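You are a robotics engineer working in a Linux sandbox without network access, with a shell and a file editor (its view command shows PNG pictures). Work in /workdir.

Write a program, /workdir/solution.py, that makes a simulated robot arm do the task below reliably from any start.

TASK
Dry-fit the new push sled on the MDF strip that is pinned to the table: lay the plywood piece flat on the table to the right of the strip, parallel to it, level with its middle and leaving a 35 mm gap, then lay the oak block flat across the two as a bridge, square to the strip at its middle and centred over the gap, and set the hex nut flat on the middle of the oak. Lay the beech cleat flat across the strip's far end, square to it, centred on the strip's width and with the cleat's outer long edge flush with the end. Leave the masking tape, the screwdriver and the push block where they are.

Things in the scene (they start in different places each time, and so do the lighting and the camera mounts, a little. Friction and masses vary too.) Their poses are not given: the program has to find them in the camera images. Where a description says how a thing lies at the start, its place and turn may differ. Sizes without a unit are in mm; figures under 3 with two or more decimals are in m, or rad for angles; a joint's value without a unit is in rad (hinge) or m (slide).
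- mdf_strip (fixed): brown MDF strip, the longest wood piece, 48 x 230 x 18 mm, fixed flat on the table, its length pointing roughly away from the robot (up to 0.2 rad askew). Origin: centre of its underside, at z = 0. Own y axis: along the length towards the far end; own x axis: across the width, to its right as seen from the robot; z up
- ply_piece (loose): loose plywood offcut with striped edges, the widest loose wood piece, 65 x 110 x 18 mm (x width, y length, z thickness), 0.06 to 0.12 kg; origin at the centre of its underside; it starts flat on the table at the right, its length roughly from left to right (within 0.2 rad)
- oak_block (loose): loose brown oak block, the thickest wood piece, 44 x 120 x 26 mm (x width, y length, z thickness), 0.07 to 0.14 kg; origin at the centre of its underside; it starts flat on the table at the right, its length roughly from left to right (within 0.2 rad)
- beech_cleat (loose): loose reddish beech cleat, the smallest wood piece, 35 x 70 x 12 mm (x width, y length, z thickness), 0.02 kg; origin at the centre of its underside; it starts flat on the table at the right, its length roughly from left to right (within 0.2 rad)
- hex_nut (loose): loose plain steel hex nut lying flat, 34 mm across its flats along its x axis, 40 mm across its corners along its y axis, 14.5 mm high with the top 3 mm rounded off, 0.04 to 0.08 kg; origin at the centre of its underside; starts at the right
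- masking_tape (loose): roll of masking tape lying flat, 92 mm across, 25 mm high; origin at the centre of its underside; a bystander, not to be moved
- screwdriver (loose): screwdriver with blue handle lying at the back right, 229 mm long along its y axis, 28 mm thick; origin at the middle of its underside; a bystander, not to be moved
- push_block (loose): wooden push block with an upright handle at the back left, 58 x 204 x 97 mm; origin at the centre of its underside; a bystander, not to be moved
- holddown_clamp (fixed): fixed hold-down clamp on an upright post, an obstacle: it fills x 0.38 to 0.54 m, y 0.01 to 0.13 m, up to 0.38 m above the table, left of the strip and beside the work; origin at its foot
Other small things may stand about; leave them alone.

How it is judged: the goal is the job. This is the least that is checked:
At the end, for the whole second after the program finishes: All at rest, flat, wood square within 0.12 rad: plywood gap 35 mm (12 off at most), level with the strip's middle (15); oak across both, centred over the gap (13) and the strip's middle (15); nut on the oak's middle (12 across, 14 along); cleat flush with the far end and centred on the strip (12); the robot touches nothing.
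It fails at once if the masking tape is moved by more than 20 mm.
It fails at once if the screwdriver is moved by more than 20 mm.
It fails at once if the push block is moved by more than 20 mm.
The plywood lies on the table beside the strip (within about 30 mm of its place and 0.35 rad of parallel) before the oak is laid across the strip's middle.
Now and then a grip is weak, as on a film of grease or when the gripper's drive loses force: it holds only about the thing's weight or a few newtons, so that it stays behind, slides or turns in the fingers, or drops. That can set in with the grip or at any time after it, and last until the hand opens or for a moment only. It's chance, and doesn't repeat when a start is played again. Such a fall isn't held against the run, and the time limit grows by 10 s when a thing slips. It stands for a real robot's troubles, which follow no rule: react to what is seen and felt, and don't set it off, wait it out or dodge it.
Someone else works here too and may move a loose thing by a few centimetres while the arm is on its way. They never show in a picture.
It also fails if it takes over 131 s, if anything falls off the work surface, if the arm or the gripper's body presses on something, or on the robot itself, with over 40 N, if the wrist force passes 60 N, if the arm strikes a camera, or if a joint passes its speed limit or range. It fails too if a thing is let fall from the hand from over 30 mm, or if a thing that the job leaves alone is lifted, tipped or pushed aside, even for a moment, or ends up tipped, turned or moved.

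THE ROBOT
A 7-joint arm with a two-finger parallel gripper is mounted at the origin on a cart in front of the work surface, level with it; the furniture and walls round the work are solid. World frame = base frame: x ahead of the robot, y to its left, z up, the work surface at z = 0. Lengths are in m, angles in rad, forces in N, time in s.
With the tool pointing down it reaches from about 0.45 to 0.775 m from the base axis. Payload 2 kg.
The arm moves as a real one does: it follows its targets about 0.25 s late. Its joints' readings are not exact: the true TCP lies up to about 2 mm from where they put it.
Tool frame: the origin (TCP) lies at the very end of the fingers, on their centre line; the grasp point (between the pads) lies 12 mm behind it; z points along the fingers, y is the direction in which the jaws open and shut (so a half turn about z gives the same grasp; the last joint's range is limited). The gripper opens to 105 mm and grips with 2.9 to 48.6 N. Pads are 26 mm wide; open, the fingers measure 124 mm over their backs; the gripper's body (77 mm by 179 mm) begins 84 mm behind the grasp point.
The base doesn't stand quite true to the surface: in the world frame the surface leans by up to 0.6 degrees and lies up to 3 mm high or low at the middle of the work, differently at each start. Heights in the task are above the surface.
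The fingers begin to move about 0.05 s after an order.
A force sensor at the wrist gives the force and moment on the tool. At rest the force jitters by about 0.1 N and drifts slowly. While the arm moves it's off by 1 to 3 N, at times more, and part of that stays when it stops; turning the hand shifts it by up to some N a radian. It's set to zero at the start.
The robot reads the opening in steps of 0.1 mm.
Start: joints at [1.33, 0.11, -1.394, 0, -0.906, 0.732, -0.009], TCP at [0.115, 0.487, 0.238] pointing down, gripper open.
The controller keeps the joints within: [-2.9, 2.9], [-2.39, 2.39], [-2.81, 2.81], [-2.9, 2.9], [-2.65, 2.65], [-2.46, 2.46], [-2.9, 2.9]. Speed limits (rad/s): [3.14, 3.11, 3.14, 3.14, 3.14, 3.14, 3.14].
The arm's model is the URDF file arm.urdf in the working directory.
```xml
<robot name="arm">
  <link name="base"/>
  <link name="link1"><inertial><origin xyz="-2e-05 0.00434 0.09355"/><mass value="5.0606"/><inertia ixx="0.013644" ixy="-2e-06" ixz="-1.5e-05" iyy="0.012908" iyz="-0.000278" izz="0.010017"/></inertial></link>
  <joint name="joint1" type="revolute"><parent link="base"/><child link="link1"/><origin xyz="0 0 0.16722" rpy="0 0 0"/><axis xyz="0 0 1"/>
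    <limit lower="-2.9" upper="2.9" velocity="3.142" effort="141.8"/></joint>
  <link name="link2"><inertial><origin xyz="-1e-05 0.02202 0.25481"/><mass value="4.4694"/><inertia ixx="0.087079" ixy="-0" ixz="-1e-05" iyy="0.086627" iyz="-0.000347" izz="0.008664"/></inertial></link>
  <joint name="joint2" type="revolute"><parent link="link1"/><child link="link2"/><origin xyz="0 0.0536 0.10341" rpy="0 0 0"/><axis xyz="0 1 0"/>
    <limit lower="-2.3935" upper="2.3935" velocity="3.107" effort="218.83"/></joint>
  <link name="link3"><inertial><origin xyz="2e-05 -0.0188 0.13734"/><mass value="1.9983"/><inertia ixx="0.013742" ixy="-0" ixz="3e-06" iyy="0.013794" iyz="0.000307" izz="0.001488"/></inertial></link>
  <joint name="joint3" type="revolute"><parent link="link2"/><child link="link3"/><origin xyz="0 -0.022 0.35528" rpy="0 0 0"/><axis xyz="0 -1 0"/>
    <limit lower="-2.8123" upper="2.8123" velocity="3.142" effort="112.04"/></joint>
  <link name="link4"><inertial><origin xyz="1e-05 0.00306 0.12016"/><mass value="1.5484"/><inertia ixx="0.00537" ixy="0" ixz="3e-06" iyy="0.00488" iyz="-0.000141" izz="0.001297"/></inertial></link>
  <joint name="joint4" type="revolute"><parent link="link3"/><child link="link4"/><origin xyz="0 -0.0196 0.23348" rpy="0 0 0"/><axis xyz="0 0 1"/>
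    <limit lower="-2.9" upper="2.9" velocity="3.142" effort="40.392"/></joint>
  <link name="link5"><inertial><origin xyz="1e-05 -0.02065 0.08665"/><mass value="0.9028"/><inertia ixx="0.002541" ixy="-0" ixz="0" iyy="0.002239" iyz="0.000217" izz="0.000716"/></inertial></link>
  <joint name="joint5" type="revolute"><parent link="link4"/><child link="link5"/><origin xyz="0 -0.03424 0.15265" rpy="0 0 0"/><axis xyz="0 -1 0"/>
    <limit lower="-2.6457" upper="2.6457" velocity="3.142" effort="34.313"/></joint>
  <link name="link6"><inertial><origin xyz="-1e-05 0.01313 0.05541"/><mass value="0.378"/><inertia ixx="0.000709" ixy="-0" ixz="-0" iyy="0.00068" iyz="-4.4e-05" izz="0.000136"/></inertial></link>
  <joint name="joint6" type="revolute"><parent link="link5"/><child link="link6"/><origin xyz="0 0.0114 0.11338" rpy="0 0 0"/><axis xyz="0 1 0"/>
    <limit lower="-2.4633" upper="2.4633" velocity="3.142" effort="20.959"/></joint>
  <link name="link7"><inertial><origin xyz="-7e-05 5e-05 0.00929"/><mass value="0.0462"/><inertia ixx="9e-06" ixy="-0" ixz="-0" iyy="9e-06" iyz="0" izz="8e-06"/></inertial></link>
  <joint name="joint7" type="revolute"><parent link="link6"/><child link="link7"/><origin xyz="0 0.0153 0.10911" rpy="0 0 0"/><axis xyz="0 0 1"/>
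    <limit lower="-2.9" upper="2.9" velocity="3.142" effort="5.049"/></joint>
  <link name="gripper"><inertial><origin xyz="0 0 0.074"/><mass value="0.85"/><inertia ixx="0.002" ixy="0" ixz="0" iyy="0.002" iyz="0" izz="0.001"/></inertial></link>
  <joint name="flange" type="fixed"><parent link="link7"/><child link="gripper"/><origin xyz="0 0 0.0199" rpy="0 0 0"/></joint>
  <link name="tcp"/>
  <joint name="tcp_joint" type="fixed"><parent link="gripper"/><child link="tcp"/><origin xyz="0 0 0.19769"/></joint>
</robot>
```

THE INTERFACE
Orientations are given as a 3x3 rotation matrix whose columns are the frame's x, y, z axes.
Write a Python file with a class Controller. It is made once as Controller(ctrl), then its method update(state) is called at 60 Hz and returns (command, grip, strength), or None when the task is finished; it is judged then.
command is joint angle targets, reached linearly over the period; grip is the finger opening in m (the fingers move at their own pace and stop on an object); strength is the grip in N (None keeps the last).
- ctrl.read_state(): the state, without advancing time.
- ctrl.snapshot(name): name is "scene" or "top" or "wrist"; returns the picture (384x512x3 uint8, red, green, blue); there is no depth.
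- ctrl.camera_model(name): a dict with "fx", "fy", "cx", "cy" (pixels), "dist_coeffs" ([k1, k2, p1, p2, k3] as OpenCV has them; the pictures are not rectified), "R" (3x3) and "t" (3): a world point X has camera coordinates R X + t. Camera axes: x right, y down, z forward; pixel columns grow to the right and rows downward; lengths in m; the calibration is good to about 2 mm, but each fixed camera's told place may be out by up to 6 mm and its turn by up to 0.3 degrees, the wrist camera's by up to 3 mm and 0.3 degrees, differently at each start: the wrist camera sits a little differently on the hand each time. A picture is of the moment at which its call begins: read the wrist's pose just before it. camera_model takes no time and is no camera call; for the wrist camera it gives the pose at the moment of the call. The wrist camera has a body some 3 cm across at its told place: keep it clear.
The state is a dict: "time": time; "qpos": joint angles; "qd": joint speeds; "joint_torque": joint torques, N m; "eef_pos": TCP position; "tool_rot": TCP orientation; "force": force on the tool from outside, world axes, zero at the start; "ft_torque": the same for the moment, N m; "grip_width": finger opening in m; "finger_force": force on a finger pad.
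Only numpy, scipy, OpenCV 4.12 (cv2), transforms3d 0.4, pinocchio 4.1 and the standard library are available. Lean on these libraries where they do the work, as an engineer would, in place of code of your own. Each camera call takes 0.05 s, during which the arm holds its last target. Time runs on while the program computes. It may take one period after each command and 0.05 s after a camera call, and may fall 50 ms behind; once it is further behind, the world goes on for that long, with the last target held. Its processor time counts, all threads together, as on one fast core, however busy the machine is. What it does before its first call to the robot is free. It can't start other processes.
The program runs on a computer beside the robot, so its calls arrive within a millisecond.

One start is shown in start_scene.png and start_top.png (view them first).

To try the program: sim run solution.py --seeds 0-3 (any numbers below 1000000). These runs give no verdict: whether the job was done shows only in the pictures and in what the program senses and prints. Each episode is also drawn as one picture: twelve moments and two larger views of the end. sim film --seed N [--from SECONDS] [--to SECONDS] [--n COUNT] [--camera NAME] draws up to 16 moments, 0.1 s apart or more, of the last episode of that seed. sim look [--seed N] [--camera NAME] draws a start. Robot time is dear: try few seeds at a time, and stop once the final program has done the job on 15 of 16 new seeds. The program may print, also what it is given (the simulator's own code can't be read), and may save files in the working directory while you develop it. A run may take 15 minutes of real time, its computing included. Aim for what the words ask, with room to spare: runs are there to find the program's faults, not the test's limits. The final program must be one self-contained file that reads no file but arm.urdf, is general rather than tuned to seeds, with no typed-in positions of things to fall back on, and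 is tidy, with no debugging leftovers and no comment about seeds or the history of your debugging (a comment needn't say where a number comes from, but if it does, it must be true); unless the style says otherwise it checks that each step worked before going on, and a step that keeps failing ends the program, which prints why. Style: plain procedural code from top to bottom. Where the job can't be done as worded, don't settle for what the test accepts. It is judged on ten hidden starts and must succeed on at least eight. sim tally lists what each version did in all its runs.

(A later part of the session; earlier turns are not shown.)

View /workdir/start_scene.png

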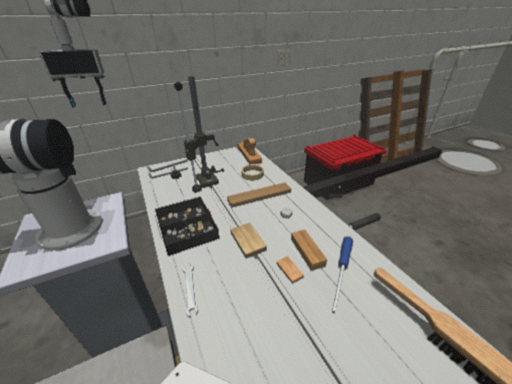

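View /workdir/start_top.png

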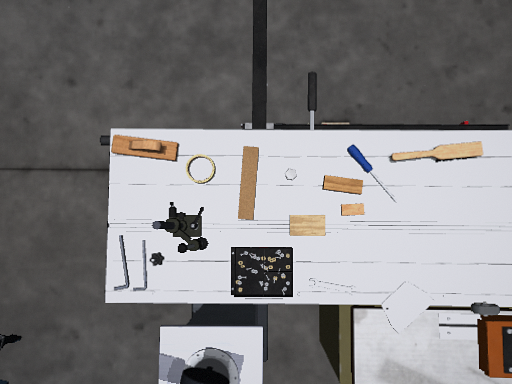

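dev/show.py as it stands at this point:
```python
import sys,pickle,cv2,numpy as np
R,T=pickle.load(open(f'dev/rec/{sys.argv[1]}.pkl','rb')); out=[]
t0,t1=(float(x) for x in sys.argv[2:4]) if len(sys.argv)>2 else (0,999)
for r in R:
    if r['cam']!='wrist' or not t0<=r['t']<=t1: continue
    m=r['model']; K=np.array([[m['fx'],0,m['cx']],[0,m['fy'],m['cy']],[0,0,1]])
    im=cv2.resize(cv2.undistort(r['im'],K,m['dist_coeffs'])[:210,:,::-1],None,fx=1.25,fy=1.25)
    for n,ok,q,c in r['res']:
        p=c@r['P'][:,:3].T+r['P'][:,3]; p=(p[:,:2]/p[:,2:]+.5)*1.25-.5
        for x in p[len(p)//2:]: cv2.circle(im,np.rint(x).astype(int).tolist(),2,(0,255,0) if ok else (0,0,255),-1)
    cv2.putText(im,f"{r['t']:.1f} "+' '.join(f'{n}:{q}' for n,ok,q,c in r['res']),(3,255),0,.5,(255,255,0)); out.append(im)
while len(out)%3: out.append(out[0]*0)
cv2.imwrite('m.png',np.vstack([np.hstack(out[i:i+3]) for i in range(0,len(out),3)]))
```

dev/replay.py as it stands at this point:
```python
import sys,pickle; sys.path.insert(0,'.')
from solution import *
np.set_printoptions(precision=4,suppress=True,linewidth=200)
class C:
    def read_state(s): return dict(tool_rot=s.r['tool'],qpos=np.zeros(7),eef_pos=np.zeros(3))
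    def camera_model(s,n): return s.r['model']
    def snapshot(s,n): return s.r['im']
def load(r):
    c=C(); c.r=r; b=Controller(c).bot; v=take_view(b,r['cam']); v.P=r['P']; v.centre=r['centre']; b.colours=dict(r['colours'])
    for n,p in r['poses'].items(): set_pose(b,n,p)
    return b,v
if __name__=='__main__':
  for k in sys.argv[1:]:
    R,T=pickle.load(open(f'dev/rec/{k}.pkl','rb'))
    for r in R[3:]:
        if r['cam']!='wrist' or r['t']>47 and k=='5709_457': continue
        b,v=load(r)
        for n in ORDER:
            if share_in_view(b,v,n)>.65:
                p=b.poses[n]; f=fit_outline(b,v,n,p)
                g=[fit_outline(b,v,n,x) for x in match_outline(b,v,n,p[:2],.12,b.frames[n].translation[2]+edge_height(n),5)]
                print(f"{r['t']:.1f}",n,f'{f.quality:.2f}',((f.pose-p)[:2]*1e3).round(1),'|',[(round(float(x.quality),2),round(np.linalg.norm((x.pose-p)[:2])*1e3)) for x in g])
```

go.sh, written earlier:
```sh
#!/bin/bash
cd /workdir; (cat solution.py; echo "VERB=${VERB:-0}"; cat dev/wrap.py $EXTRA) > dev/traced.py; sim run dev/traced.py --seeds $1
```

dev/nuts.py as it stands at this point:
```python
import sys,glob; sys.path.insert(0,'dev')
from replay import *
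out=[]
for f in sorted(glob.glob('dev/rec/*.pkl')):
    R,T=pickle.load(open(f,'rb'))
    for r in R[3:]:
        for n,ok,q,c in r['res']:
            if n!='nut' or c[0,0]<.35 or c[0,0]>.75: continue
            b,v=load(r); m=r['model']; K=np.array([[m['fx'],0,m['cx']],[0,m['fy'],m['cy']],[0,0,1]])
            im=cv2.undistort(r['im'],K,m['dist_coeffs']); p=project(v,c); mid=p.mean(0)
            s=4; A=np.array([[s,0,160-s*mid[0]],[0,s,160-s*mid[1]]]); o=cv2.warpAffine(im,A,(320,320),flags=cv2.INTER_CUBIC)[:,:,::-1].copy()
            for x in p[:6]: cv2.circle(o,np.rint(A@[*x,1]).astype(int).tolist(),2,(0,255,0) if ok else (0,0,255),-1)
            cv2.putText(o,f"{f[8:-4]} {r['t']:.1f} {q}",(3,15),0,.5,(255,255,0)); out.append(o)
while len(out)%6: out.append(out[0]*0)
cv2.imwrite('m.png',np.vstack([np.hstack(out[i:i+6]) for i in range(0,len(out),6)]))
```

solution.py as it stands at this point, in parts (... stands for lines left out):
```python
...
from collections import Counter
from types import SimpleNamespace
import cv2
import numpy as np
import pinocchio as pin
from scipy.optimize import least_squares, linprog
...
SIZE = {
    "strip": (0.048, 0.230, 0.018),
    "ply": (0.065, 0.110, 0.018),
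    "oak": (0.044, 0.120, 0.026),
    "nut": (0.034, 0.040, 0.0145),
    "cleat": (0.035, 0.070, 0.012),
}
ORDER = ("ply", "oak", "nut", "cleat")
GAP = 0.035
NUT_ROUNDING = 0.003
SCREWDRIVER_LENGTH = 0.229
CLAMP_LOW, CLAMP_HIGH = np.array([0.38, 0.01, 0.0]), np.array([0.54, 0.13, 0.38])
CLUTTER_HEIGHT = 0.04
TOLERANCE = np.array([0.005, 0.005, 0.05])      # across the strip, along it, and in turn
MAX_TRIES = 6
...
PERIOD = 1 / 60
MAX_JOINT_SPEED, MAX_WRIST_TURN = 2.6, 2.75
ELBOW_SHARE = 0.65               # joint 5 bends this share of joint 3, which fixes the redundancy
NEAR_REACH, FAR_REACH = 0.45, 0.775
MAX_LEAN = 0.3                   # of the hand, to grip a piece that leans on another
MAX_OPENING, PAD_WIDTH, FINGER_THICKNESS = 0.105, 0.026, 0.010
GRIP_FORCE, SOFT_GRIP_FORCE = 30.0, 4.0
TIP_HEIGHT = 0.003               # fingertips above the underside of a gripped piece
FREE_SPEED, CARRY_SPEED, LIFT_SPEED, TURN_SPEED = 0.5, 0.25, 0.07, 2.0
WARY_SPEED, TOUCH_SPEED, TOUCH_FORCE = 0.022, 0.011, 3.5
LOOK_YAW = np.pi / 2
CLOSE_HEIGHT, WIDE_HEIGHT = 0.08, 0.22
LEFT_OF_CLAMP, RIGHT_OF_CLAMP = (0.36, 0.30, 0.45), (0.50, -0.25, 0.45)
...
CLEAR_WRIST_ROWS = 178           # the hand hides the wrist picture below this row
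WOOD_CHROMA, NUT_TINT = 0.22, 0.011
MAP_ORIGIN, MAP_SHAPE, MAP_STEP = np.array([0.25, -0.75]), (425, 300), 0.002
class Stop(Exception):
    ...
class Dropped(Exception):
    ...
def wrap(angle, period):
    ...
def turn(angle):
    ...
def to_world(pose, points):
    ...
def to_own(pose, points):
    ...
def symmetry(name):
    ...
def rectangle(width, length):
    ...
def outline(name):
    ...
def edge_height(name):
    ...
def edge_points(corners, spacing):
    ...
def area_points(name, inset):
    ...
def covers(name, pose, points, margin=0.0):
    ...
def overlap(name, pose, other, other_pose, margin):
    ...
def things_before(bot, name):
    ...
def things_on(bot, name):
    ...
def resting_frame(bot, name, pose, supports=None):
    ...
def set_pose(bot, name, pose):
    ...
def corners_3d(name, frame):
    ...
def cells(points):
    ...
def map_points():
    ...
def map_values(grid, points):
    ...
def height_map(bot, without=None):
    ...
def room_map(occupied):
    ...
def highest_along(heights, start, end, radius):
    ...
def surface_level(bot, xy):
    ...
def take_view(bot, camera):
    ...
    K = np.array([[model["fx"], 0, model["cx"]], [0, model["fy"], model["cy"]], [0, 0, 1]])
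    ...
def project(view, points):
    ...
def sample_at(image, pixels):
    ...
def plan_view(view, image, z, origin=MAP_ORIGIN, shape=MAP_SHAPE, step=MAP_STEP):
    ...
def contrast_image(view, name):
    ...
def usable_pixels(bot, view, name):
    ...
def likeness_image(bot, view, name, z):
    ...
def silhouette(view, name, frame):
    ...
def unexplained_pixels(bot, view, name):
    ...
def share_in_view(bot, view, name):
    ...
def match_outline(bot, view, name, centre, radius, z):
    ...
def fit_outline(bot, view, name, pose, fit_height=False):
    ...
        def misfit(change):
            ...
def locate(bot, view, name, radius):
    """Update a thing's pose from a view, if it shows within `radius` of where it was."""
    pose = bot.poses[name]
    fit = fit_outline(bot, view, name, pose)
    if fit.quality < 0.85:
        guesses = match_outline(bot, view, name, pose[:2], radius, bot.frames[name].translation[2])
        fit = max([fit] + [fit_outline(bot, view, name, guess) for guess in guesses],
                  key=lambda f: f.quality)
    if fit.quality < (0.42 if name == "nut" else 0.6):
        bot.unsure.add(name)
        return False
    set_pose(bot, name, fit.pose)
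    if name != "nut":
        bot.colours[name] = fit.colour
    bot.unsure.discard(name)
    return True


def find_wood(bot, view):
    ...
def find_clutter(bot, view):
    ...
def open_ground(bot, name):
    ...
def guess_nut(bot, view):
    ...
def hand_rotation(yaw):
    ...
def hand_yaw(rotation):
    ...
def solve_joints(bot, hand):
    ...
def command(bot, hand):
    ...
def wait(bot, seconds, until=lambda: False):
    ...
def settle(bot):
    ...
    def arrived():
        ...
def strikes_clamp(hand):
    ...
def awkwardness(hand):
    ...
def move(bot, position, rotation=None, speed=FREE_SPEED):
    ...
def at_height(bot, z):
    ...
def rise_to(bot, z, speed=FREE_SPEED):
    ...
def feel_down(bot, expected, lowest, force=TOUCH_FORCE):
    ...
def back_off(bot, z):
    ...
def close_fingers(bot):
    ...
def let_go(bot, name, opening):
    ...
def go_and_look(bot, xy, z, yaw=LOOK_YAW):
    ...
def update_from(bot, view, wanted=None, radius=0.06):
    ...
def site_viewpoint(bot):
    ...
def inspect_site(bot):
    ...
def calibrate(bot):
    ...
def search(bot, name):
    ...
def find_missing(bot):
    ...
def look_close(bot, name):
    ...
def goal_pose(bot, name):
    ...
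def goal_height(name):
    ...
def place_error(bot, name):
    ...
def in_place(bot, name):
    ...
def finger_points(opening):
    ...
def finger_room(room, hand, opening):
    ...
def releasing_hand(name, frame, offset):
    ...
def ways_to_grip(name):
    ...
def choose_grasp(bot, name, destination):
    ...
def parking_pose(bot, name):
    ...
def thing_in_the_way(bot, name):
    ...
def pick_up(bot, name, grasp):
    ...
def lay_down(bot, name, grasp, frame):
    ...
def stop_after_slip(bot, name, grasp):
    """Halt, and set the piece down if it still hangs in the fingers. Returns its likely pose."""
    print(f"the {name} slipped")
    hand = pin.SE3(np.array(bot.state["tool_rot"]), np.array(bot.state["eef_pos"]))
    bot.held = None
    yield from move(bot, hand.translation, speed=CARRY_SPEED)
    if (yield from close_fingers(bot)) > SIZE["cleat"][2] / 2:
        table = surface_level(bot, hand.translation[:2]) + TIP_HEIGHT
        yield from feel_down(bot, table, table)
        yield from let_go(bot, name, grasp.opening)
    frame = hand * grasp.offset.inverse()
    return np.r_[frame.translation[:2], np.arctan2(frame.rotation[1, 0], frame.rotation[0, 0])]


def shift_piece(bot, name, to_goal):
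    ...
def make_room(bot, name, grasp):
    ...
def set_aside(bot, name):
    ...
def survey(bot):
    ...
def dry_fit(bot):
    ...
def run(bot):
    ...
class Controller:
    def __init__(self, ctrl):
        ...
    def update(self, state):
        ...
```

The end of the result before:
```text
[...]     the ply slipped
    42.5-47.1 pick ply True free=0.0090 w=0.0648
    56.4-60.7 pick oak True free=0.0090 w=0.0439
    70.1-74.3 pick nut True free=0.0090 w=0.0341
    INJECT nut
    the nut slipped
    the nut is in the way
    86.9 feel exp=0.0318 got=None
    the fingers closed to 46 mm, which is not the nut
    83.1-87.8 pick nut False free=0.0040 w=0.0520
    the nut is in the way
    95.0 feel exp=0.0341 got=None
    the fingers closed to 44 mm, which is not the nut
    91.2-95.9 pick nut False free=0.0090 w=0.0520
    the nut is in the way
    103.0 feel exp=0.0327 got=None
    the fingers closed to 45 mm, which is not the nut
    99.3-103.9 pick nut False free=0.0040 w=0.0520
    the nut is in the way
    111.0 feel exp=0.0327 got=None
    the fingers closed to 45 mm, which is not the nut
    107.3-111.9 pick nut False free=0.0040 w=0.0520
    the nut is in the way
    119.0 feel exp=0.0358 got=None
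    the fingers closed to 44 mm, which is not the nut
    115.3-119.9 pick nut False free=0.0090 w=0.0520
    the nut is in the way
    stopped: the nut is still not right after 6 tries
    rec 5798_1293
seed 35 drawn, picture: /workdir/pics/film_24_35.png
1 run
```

```bash
cd /workdir; python3 dev/show.py 5798_1293 80 100; python3 -c "
import pickle,numpy as np
np.set_printoptions(precision=1,suppress=True,linewidth=200,threshold=10000)
R,T=pickle.load(open('dev/rec/5798_1293.pkl','rb'))
T[:,1:7]*=1e3;T[:,10]*=1e3
F=np.linalg.norm(T[:,7:10],axis=1); print(T[F>18][:,0]); i=F.argmax(); print(T[i-60:i+30:4])
np.set_printoptions(precision=3)
for r in R:
  if 80<r['t']<92: print(r['t'],[(n,ok,q,c[:len(c)//2].mean(0)) for n,ok,q,c in r['res']])
"
```

View /workdir/m.png

View /workdir/pics/film_24_35.png

```text
[79.3 79.3 79.3 79.3 79.3 79.4 79.4 79.4 79.4 79.4 79.5 79.5 79.5 79.5 79.5 79.5 79.5 79.6 79.6 79.6 79.6 79.6 79.7 79.7 79.7 79.7 79.7 79.7 79.8 79.8 79.8 79.8 79.8 79.8 79.8 79.9]
[[  78.4  593.2 -221.1   46.3  592.9 -221.    59.6    0.2    0.1   -0.3   72.     0. ]
 [  78.5  592.7 -220.9   46.3  592.9 -221.    65.4    1.5   -0.1   -0.4   72.     0. ]
 [  78.5  590.3 -220.    47.1  592.9 -221.    69.     0.4    0.8   -0.1   72.     0. ]
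 [  78.6  588.4 -219.3   50.2  592.9 -221.    70.     0.1    0.2    0.1   72.     0. ]
 [  78.7  587.4 -218.9   54.8  592.7 -220.9   69.3   -1.3    0.9    0.1   72.     0. ]
 [  78.7  588.7 -219.4   59.9  591.1 -220.3   64.    -0.1   -0.9    0.7   72.     0. ]
 [  78.8  590.6 -220.1   63.7  588.9 -219.5   56.6    0.2   -0.4    0.3   72.     0. ]
 [  78.8  591.1 -220.3   64.9  587.8 -219.1   52.6    0.4   -0.1    0.    72.     0. ]
 [  78.9  592.6 -220.9   64.8  587.7 -219.    52.4    0.8    0.1    0.3   72.     0. ]
 [  79.   594.2 -221.5   63.4  587.7 -219.    52.4    1.3   -0.2    1.2   70.     0. ]
 [  79.   592.4 -220.8   60.8  587.7 -219.    52.4    0.1    0.9   -0.3   61.3    0. ]
 [  79.1  590.7 -220.2   58.5  587.7 -219.    52.4   -0.2    0.1   -0.4   50.3    0. ]
 [  79.2  589.9 -219.9   57.2  587.7 -219.    52.4   -0.3    0.1   -0.6   38.9    0. ]
 [  79.2  590.1 -219.9   56.7  587.7 -219.    52.4   -0.1    0.    11.9   27.4   13.8]
 [  79.3  589.2 -219.9   57.1  587.7 -219.    52.4   -8.9    0.6   39.1   16.1   19.6]
 [  79.4  588.4 -219.9   57.2  587.7 -219.    52.4  -10.9   -0.5   47.8    5.5   24.4]
 [  79.5  588.2 -219.9   57.2  587.7 -219.    52.4   -7.4   -0.    42.7    1.7   21.3]
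 [  79.5  588.1 -219.9   57.2  587.7 -219.    52.4   -8.4    0.7   43.7    0.7   21.9]
 [  79.6  588.1 -219.9   57.2  587.7 -219.    52.4   -8.3    0.9   43.     0.5   21.5]
 [  79.7  588.1 -219.9   57.2  587.7 -219.    52.4   -8.3    0.7   43.2    0.5   21.6]
 [  79.7  588.1 -219.9   57.2  587.7 -219.    55.2   -8.4    0.8   43.2    0.5   21.6]
 [  79.8  588.1 -219.9   57.2  587.7 -219.    63.6   -8.5    0.7   43.3    0.5   21.6]
 [  79.8  588.2 -219.9   57.3  587.7 -219.    73.5   -6.     0.3   28.2    0.5   14.1]]
81.2667 [('ply', True, 0.96, array([ 0.593, -0.219,  0.   ])), ('oak', True, 0.83, array([ 0.584, -0.15 ,  0.018])), ('nut', True, 0.74, array([ 0.595, -0.216,  0.035]))]
83.1167 [('ply', True, 0.96, array([ 0.593, -0.22 ,  0.   ])), ('nut', True, 0.64, array([ 0.592, -0.22 ,  0.032]))]
89.5667 [('ply', True, 0.99, array([ 0.593, -0.219,  0.   ])), ('nut', True, 0.76, array([ 0.592, -0.216,  0.036]))]
91.2417 [('ply', True, 0.96, array([ 0.593, -0.22 ,  0.   ])), ('nut', True, 0.6, array([ 0.592, -0.217,  0.035]))]
```

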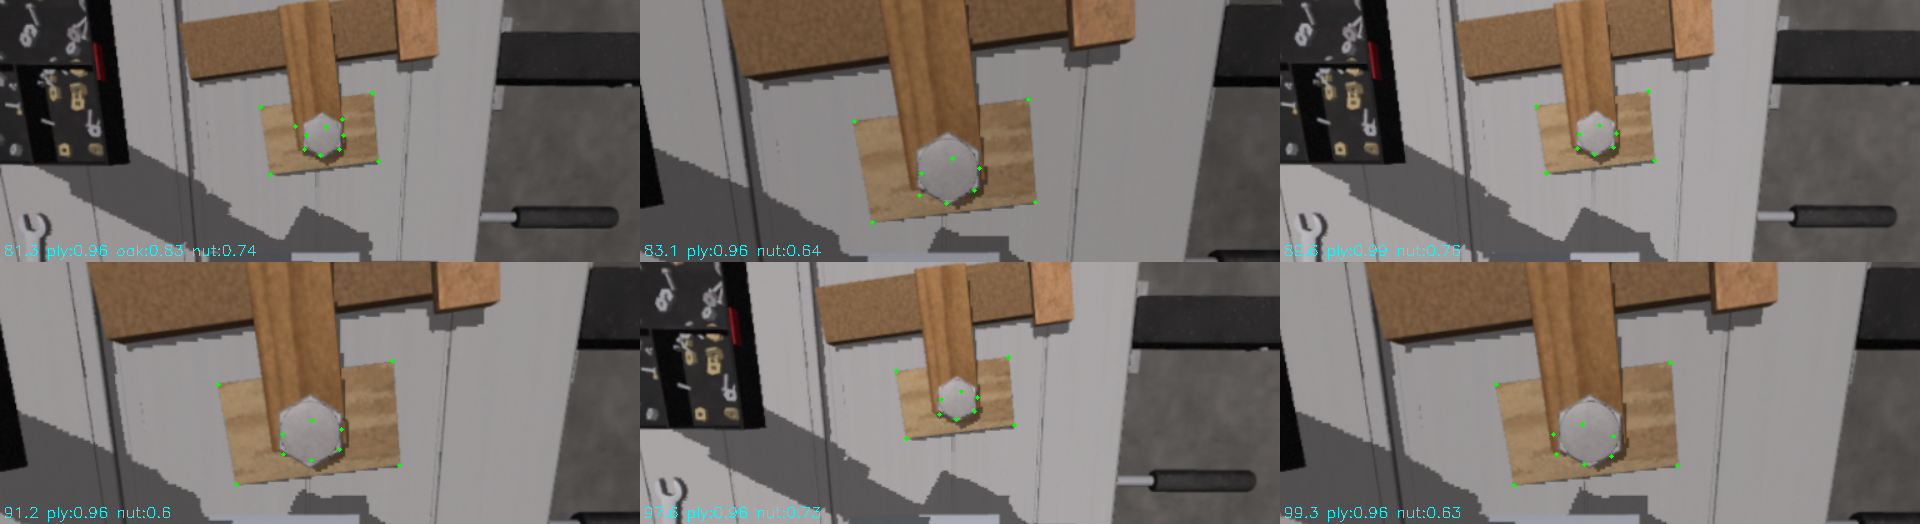

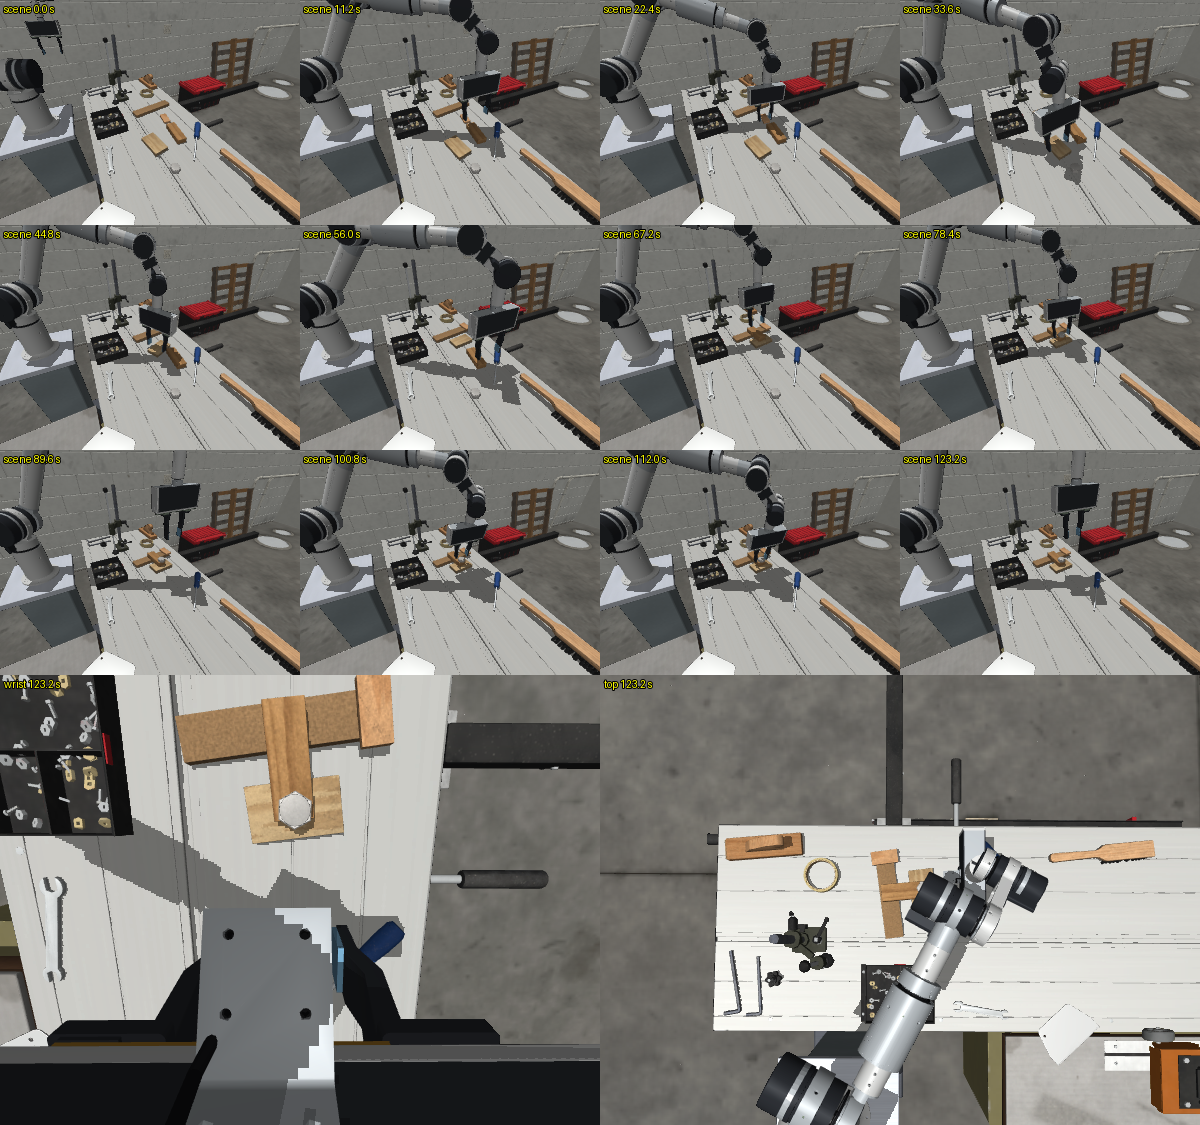

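```bash
cd /workdir; python3 - <<'E'
s=open('solution.py').read()
def rep(a,b):
    global s
    assert s.count(a)==1,a
    s=s.replace(a,b)
rep("""    yield from move(bot, hand.translation, speed=CARRY_SPEED)
""","""    z = max(hand.translation[2], bot.hand.translation[2]) + 0.005
    yield from move(bot, np.r_[hand.translation[:2], z], speed=CARRY_SPEED)
""")
rep("""        fit = max([fit] + [fit_outline(bot, view, name, guess) for guess in guesses],
                  key=lambda f: f.quality)
""","""        rivals = [fit_outline(bot, view, name, guess) for guess in guesses]
        # With an end hidden, shifted poses fit about as well: a jump needs clearly better evidence.
        fit = max([fit] + rivals, key=lambda f: f.quality
                  - 0.12 * (np.linalg.norm((f.pose - pose)[:2]) > 0.008))
""")
open('solution.py','w').write(s)
E
awk 'length>100{print FILENAME": "FNR}' solution.py
python3 - <<'E'
import sys,glob; sys.path.insert(0,'dev')
from replay import *
import collections
Q=collections.defaultdict(list)
for f in sorted(glob.glob('dev/rec/*.pkl')):
    R,T=pickle.load(open(f,'rb'))
    for r in R:
        for n,ok,q,c in r['res']:
            if ok: Q[n,c[:,2].min()>.01].append(q)
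for k,v in Q.items(): print(k,len(v),np.percentile(v,[0,5,50]))
R,T=pickle.load(open('dev/rec/5798_1293.pkl','rb'))
for r in R:
    if 81<r['t']<82:
        b,v=load(r); update_from(b,v,'nut',.12); print({n:b.frames[n].translation for n in ORDER},b.unsure)
E
EXTRA="dev/fault.py dev/fb.py" dev/go.sh 35 | grep -v ' ok=True'
```

```text
('strip', np.False_) 15 [0.89  0.897 0.98 ]
('ply', np.False_) 113 [0.94 0.95 0.97]
('oak', np.False_) 29 [0.95  0.954 1.   ]
('nut', np.False_) 49 [0.49  0.616 0.76 ]
('oak', np.True_) 59 [0.76  0.779 0.9  ]
('nut', np.True_) 47 [0.45  0.565 0.84 ]
('cleat', np.False_) 26 [0.84   0.8725 0.99  ]
('cleat', np.True_) 33 [0.76  0.776 0.87 ]
seed 35: ran (84.67 s, 3.53 s of it while the program computed)
  peaks (forces smoothed over 0.04 s; joint_speed as a share of its limit): {'wrist_N': 11.66, 'joint_speed': 0.66}; upsets: ['ply_piece was moved 22 mm at 5.0 s']
  printed:
    cal [-0.0023 -0.0002 -0.0059] [0.0014 0.0004 0.    ] [ 0.5798 -0.1293 -1.441 ]
    the cleat is in the way
    11.7-15.3 pick cleat True free=0.0090 w=0.0347
    23.9-27.8 pick ply True free=0.0090 w=0.0648
    INJECT drop ply
    the ply slipped
    34.8-39.4 pick ply True free=0.0090 w=0.0648
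    48.7-53.0 pick oak True free=0.0090 w=0.0439
    62.3-66.5 pick nut True free=0.0090 w=0.0339
    the nut slipped
    70.7-74.9 pick nut True free=0.0090 w=0.0338
    ply is in place: off by +0.1 mm across the strip, +1.3 mm along it, -0.009 rad
    oak is in place: off by +1.1 mm across the strip, +1.1 mm along it, +0.009 rad
    nut is in place: off by +0.4 mm across the strip, +0.9 mm along it, +0.000 rad
    cleat is in place: off by +0.7 mm across the strip, +2.8 mm along it, +0.010 rad
    rec 5798_1293
seed 35 drawn, picture: /workdir/pics/film_25_35.png
1 run
Traceback (most recent call last):
  File "<stdin>", line 14, in <module>
  File "/workdir/solution.py", line 671, in update_from
    if not locate(bot, view, name, radius if name == wanted else 0.06)]
           ~~~~~~^^^^^^^^^^^^^^^^^^^^^^^^^^^^^^^^^^^^^^^^^^^^^^^^^^^^^
  File "/workdir/solution.py", line 429, in locate
    guesses = match_outline(bot, view, name, pose[:2], radius, bot.frames[name].translation[2])
  File "/workdir/solution.py", line 361, in match_outline
    best *= map_values(open_ground(bot, name), places.reshape(-1, 2)).reshape(shape)
                       ~~~~~~~~~~~^^^^^^^^^^^
  File "/workdir/solution.py", line 498, in open_ground
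    ground &= (reach > NEAR_REACH - 0.04) & (room_map(bot.clutter > 0) > 0.01)
                                                      ^^^^^^^^^^^^^^^
TypeError: '>' not supported between instances of 'NoneType' and 'int'
```

```bash
cd /workdir; echo "FAULT={'nut':(np.array([.05,.0]),.046)}" > dev/fb.py
EXTRA="dev/fault.py dev/fb.py" dev/go.sh 35 | grep -v ' ok=True'
```

```text
seed 35: ran (74.0 s, 2.63 s of it while the program computed)
  peaks (forces smoothed over 0.04 s; joint_speed as a share of its limit): {'wrist_N': 10.86, 'joint_speed': 0.66}; upsets: ['ply_piece was moved 22 mm at 5.0 s']
  printed:
    cal [-0.0024 -0.0002 -0.006 ] [0.0015 0.0004 0.    ] [ 0.5798 -0.1293 -1.4411]
    the cleat is in the way
    11.6-15.3 pick cleat True free=0.0090 w=0.0347
    23.8-27.6 pick ply True free=0.0090 w=0.0648
    38.0-42.3 pick oak True free=0.0090 w=0.0439
    51.7-55.9 pick nut True free=0.0090 w=0.0339
    INJECT nut
    the nut slipped
    67.0 feel exp=0.0440 got=None
    64.4-67.3 pick nut True free=0.0090 w=0.0338
    ply is in place: off by -0.0 mm across the strip, -1.2 mm along it, +0.001 rad
    oak is in place: off by +1.0 mm across the strip, +1.1 mm along it, +0.008 rad
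    nut is in place: off by -4.8 mm across the strip, +1.4 mm along it, +0.000 rad
    cleat is in place: off by +0.8 mm across the strip, +2.8 mm along it, +0.007 rad
    rec 5798_1293
seed 35 drawn, picture: /workdir/pics/film_26_35.png
1 run
```

```bash
cd /workdir; sim run solution.py --seeds 2000-2007
```

```text
seed 2000: ran (124.87 s, 9.05 s of it while the program computed)
  peaks (forces smoothed over 0.04 s; joint_speed as a share of its limit): {'wrist_N': 10.61, 'joint_speed': 0.61}; upsets: ['ply_piece was moved 18 mm at 5.3 s']
  printed:
    the nut is in the way
    the nut is in the way
    the nut is in the way
    stopped: the nut is still not right after 6 tries
seed 2001: ran (65.88 s, 1.99 s of it while the program computed)
  peaks (forces smoothed over 0.04 s; joint_speed as a share of its limit): {'wrist_N': 11.37, 'joint_speed': 0.69}
  printed:
    ply is in place: off by -0.5 mm across the strip, -1.9 mm along it, -0.001 rad
    oak is in place: off by +1.1 mm across the strip, +0.9 mm along it, -0.002 rad
    nut is in place: off by +0.2 mm across the strip, +1.0 mm along it, +0.000 rad
    cleat is in place: off by +1.8 mm across the strip, +2.2 mm along it, +0.000 rad
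seed 2002: ran (68.43 s, 2.67 s of it while the program computed)
  peaks (forces smoothed over 0.04 s; joint_speed as a share of its limit): {'wrist_N': 14.82, 'joint_speed': 0.63}
  printed:
    ply is in place: off by -0.3 mm across the strip, -0.8 mm along it, -0.003 rad
    oak is in place: off by +1.2 mm across the strip, +1.8 mm along it, -0.004 rad
    nut is in place: off by -0.5 mm across the strip, +0.0 mm along it, +0.000 rad
    cleat is in place: off by +2.0 mm across the strip, +2.4 mm along it, -0.001 rad
seed 2003: ran (66.77 s, 1.82 s of it while the program computed)
  peaks (forces smoothed over 0.04 s; joint_speed as a share of its limit): {'wrist_N': 13.09, 'joint_speed': 0.66}
  printed:
    ply is in place: off by -0.4 mm across the strip, -1.6 mm along it, +0.000 rad
    oak is in place: off by +1.3 mm across the strip, +1.0 mm along it, -0.005 rad
    nut is in place: off by -1.0 mm across the strip, +0.6 mm along it, +0.000 rad
    cleat is in place: off by +0.6 mm across the strip, +2.0 mm along it, +0.007 rad
seed 2004: ran (69.55 s, 2.23 s of it while the program computed)
  peaks (forces smoothed over 0.04 s; joint_speed as a share of its limit): {'wrist_N': 15.4, 'joint_speed': 0.68}; upsets: ['ply_piece was moved 35 mm at 5.1 s']
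  printed:
    ply is in place: off by -0.2 mm across the strip, -1.2 mm along it, +0.005 rad
    oak is in place: off by +1.2 mm across the strip, +1.0 mm along it, +0.001 rad
    nut is in place: off by -0.6 mm across the strip, +1.0 mm along it, +0.000 rad
    cleat is in place: off by +0.6 mm across the strip, +2.1 mm along it, +0.007 rad
seed 2005: ran (71.19 s, 3.19 s of it while the program computed)
  peaks (forces smoothed over 0.04 s; joint_speed as a share of its limit): {'wrist_N': 11.2, 'joint_speed': 0.61}; upsets: ['ply_piece was moved 27 mm at 11.4 s']
  printed:
    ply is in place: off by -0.3 mm across the strip, -1.1 mm along it, +0.003 rad
    oak is in place: off by +0.4 mm across the strip, +0.7 mm along it, +0.001 rad
    nut is in place: off by -0.1 mm across the strip, +0.6 mm along it, +0.000 rad
    cleat is in place: off by +0.6 mm across the strip, +2.3 mm along it, +0.008 rad
seed 2006: ran (67.92 s, 2.8 s of it while the program computed)
  peaks (forces smoothed over 0.04 s; joint_speed as a share of its limit): {'wrist_N': 12.87, 'joint_speed': 0.62}; upsets: ['ply_piece was moved 24 mm at 10.6 s']
  printed:
    ply is in place: off by -0.5 mm across the strip, -1.8 mm along it, +0.002 rad
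    oak is in place: off by +1.0 mm across the strip, +0.9 mm along it, +0.000 rad
    nut is in place: off by +0.7 mm across the strip, +1.0 mm along it, +0.000 rad
    cleat is in place: off by +1.4 mm across the strip, +1.9 mm along it, +0.004 rad
seed 2007: ran (72.49 s, 3.38 s of it while the program computed)
  peaks (forces smoothed over 0.04 s; joint_speed as a share of its limit): {'wrist_N': 14.24, 'joint_speed': 0.67}; upsets: ['ply_piece was moved 34 mm at 5.1 s']
  printed:
    ply is in place: off by -0.4 mm across the strip, -1.2 mm along it, +0.007 rad
    oak is in place: off by +0.7 mm across the strip, +0.6 mm along it, -0.000 rad
    nut is in place: off by +1.1 mm across the strip, +0.5 mm along it, +0.000 rad
    cleat is in place: off by +0.7 mm across the strip, +2.1 mm along it, +0.001 rad
seed 2000 drawn, picture: /workdir/pics/film_34_2000.png
seed 2001 drawn, picture: /workdir/pics/film_34_2001.png
seed 2002 drawn, picture: /workdir/pics/film_34_2002.png
seed 2003 drawn, picture: /workdir/pics/film_34_2003.png
seed 2004 drawn, picture: /workdir/pics/film_34_2004.png
seed 2005 drawn, picture: /workdir/pics/film_34_2005.png
seed 2006 drawn, picture: /workdir/pics/film_34_2006.png
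seed 2007 drawn, picture: /workdir/pics/film_34_2007.png
8 run
```

```bash
cd /workdir; VERB=1 dev/go.sh 2000 > o.txt; cut -c1-150 o.txt | head -90; python3 dev/show.py $(grep ' rec ' o.txt | awk '{print $2}') 30 100
```

View /workdir/m.png

```text
seed 2000: ran (125.78 s, 9.92 s of it while the program computed)
  peaks (forces smoothed over 0.04 s; joint_speed as a share of its limit): {'wrist_N': 10.6, 'joint_speed': 0.61}; upsets: ['ply_piece was moved 18 m
  printed:
    7.6 strip ok=True q=[0.86] p=[ 0.5423 -0.0628 -1.5763] d=[-3.4 -3.2] z=0.000 cpu=0.02
    cal [ 0.0004  0.0003 -0.0007] [-0.0038 -0.0035  0.    ] [ 0.542  -0.063  -1.5763]
    9.8 nut ok=True q=[0.69, 0.67, 0.13, 0.23] p=[ 0.643  -0.2913  0.1068] d=[ 1.  -0.7] z=0.000 cpu=0.24
    11.6 ply ok=True q=[0.19, 0.96, 0.93, 0.56] p=[ 0.5028 -0.3751 -0.0466] d=[18.5  0.9] z=0.000 cpu=0.20
    12.6 ply ok=True q=[0.97] p=[ 0.5025 -0.375  -0.0473] d=[-0.3  0.1] z=0.000 cpu=0.01
    15.4 feel exp=0.0000 got=0.003205783019284838
    12.6-16.1 pick ply True free=0.0060 w=0.0648
    22.0 feel exp=0.0062 got=0.005552918328203009
    25.3 ply ok=True q=[0.89] p=[ 0.5401 -0.1544 -1.5847] d=[-1.3  0.1] z=0.000 cpu=0.01
    27.0 oak ok=True q=[0.74, 0.74, 0.56, 0.64] p=[ 0.5787 -0.3784  0.0062] d=[-0.3  1. ] z=0.000 cpu=0.19
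    30.7 feel exp=0.0031 got=0.0028526319441054045
    27.0-31.5 pick oak True free=0.0090 w=0.0439
    36.7 feel exp=0.0236 got=0.02291993967987558
    39.6 ply ok=True q=[0.89] p=[ 0.5401 -0.1545 -1.584 ] d=[-0. -0.] z=0.000 cpu=0.01
    39.6 oak ok=True q=[0.6, 0.59, 0.61, 0.47] p=[ 0.5423 -0.1058 -0.008 ] d=[ 0.6 -1.2] z=0.018 cpu=0.22
    41.4 nut ok=True q=[0.78, 0.69, 0.66, 0.69] p=[ 0.6422 -0.2917  0.0831] d=[-0.9 -0.4] z=0.000 cpu=0.24
    44.8 feel exp=0.0027 got=0.0019329687148146295
    41.4-45.5 pick nut True free=0.0090 w=0.0339
    50.1 feel exp=0.0491 got=0.048727576552602785
    52.5 ply ok=True q=[0.9] p=[ 0.5401 -0.1545 -1.5831] d=[ 0. -0.] z=0.000 cpu=0.01
    52.5 oak ok=False q=[0.59, 0.59, 0.56, 0.09] p=[ 0.5423 -0.1058 -0.008 ] d=[0. 0.] z=0.018 cpu=0.22
    52.5 nut ok=True q=[0.69, 0.66, 0.02, 0.1] p=[ 0.5427 -0.1038 -0.0032] d=[0.4 2. ] z=0.044 cpu=0.14
    52.5 oak ok=False q=[0.59, 0.59, 0.56, 0.09] p=[ 0.5423 -0.1058 -0.008 ] d=[0. 0.] z=0.018 cpu=0.22
    54.0 ply ok=True q=[0.92] p=[ 0.5401 -0.1543 -1.5848] d=[-0.   0.2] z=0.000 cpu=0.01
    54.0 oak ok=False q=[0.59, 0.59, 0.08, 0.01] p=[ 0.5423 -0.1058 -0.008 ] d=[0. 0.] z=0.018 cpu=0.28
    54.0 nut ok=True q=[0.9] p=[ 0.5428 -0.1039 -0.0222] d=[ 0.1 -0.1] z=0.044 cpu=0.02
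    54.0 oak ok=False q=[0.59, 0.59, 0.08, 0.01] p=[ 0.5423 -0.1058 -0.008 ] d=[0. 0.] z=0.018 cpu=0.22
    the nut is in the way
    56.0 nut ok=True q=[0.87] p=[ 0.5417 -0.1052 -0.0064] d=[-1.1 -1.3] z=0.044 cpu=0.02
    58.5 feel exp=0.0459 got=None
    56.0-58.9 pick nut True free=0.0090 w=0.0338
    64.1 feel exp=0.0051 got=0.005219947915067132
    66.5 ply ok=True q=[0.94] p=[ 0.5398 -0.1534 -1.5809] d=[-0.3  0.9] z=0.000 cpu=0.01
    66.5 nut ok=True q=[0.55, 0.61, 0.22, 0.23] p=[ 0.6584 -0.1652  0.0272] d=[ 0.4 -1.2] z=0.000 cpu=0.24
    68.2 ply ok=True q=[0.94] p=[ 0.5401 -0.1544 -1.5855] d=[ 0.3 -1. ] z=0.000 cpu=0.02
    68.2 oak ok=True q=[0.64, 0.65, 0.5, 0.47] p=[ 0.5423 -0.1054 -0.0073] d=[-0.   0.4] z=0.018 cpu=0.29
    68.2 nut ok=True q=[0.81, 0.78, 0.65, 0.7] p=[ 0.6603 -0.164   0.0155] d=[1.9 1.2] z=0.000 cpu=0.21
    70.2 ply ok=True q=[0.97] p=[ 0.5385 -0.154  -1.5838] d=[-1.5  0.4] z=0.000 cpu=0.02
    70.2 nut ok=True q=[0.8, 0.68, 0.71, 0.09] p=[ 0.6585 -0.1648  0.0258] d=[-1.9 -0.8] z=0.000 cpu=0.26
    73.5 feel exp=0.0022 got=0.0008580050667631612
    70.2-74.2 pick nut True free=0.0090 w=0.0339
    78.3 feel exp=0.0489 got=0.04876943122754758
    80.6 ply ok=True q=[0.91] p=[ 0.5401 -0.1544 -1.5818] d=[ 1.6 -0.4] z=0.000 cpu=0.01
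    80.6 oak ok=False q=[0.57, 0.58, 0.09, 0.57] p=[ 0.5423 -0.1054 -0.0073] d=[0. 0.] z=0.018 cpu=0.22
    80.6 nut ok=True q=[0.82, 0.82, 0.25, 0.06] p=[ 0.5424 -0.1049 -0.004 ] d=[0.2 0.5] z=0.044 cpu=0.14
    80.6 oak ok=False q=[0.57, 0.58, 0.09, 0.57] p=[ 0.5423 -0.1054 -0.0073] d=[0. 0.] z=0.018 cpu=0.22
    82.1 ply ok=True q=[0.92] p=[ 0.5401 -0.1545 -1.5757] d=[-0.1 -0.1] z=0.000 cpu=0.01
    82.1 oak ok=False q=[0.57, 0.57, 0.08, 0.01] p=[ 0.5423 -0.1054 -0.0073] d=[0. 0.] z=0.018 cpu=0.28
    82.1 nut ok=True q=[0.88] p=[ 0.5427 -0.105  -0.002 ] d=[ 0.2 -0.1] z=0.044 cpu=0.02
    82.1 oak ok=False q=[0.57, 0.57, 0.08, 0.57] p=[ 0.5423 -0.1054 -0.0073] d=[0. 0.] z=0.018 cpu=0.22
    the nut is in the way
    84.0 nut ok=True q=[0.91] p=[ 0.5417 -0.1061  0.0067] d=[-1. -1.] z=0.044 cpu=0.01
    86.6 feel exp=0.0459 got=None
    84.0-86.9 pick nut True free=0.0090 w=0.0338
    92.1 feel exp=0.0046 got=0.005153309393913464
    94.5 ply ok=True q=[0.94] p=[ 0.5398 -0.1534 -1.5803] d=[-0.2  1.1] z=0.000 cpu=0.02
    94.5 nut ok=True q=[0.71, 0.71, 0.16, 0.25] p=[ 0.659  -0.1653  1.008 ] d=[ 1.  -1.3] z=0.000 cpu=0.22
    96.1 ply ok=True q=[0.93] p=[ 0.5401 -0.1544 -1.5776] d=[ 0.2 -1. ] z=0.000 cpu=0.01
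    96.1 oak ok=True q=[0.61, 0.61, 0.0, 0.48] p=[ 0.5423 -0.1055 -0.006 ] d=[-0.  -0.2] z=0.018 cpu=0.27
    96.1 nut ok=True q=[0.9] p=[ 0.6595 -0.1657  0.9989] d=[ 0.6 -0.4] z=0.000 cpu=0.03
    97.9 ply ok=True q=[1.0] p=[ 0.5385 -0.154  -1.5834] d=[-1.5  0.4] z=0.000 cpu=0.02
    97.9 nut ok=True q=[0.79, 0.72, 0.25, 0.16] p=[ 0.6575 -0.1654  1.0306] d=[-2.   0.3] z=0.000 cpu=0.26
    101.2 feel exp=0.0018 got=0.0008572489582811833
    97.9-102.0 pick nut True free=0.0090 w=0.0338
    106.0 feel exp=0.0489 got=0.04876136338277915
    108.3 ply ok=True q=[0.9] p=[ 0.5401 -0.1546 -1.5825] d=[ 1.6 -0.6] z=0.000 cpu=0.02
    108.3 oak ok=False q=[0.58, 0.58, 0.09, 0.58] p=[ 0.5423 -0.1055 -0.006 ] d=[0. 0.] z=0.018 cpu=0.22
    108.3 nut ok=True q=[0.83, 0.86, 0.24, 0.09] p=[ 0.5425 -0.1036 -0.0085] d=[0.2 2. ] z=0.044 cpu=0.15
    108.3 oak ok=False q=[0.59, 0.59, 0.09, 0.59] p=[ 0.5423 -0.1055 -0.006 ] d=[0. 0.] z=0.018 cpu=0.22
    109.8 ply ok=True q=[0.92] p=[ 0.5401 -0.1545 -1.5758] d=[-0.   0.1] z=0.000 cpu=0.01
    109.8 oak ok=False q=[0.57, 0.57, 0.08, 0.01] p=[ 0.5423 -0.1055 -0.006 ] d=[0. 0.] z=0.018 cpu=0.28
    109.8 nut ok=True q=[0.95] p=[ 0.5427 -0.1036 -0.0184] d=[ 0.2 -0. ] z=0.044 cpu=0.01
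    109.8 oak ok=False q=[0.57, 0.57, 0.08, 0.0] p=[ 0.5423 -0.1055 -0.006 ] d=[0. 0.] z=0.018 cpu=0.22
    the nut is in the way
    111.8 nut ok=True q=[0.91] p=[ 0.5417 -0.105  -0.0094] d=[-0.9 -1.4] z=0.044 cpu=0.01
    114.3 feel exp=0.0458 got=None
    111.8-114.7 pick nut True free=0.0090 w=0.0338
    119.9 feel exp=0.0046 got=0.00513212888537426
    122.3 ply ok=True q=[0.95] p=[ 0.5398 -0.1534 -1.5802] d=[-0.2  1.1] z=0.000 cpu=0.01
    122.3 nut ok=True q=[0.56, 0.57, 0.26, 0.24] p=[ 0.6582 -0.1629  0.1779] d=[0.2 1.1] z=0.000 cpu=0.22
    123.9 ply ok=True q=[0.95] p=[ 0.5401 -0.1543 -1.5818] d=[ 0.2 -0.9] z=0.000 cpu=0.02
    123.9 oak ok=True q=[0.6, 0.61, 0.49, 0.46] p=[ 0.5423 -0.1056 -0.0064] d=[ 0.  -0.1] z=0.018 cpu=0.29
    123.9 nut ok=True q=[0.75, 0.7, 0.73, 0.8] p=[ 0.6604 -0.1636  0.0389] d=[ 2.2 -0.7] z=0.000 cpu=0.22
    stopped: the nut is still not right after 6 tries
    rec 5420_630
seed 2000 drawn, picture: /workdir/pics/film_35_2000.png
1 run
```

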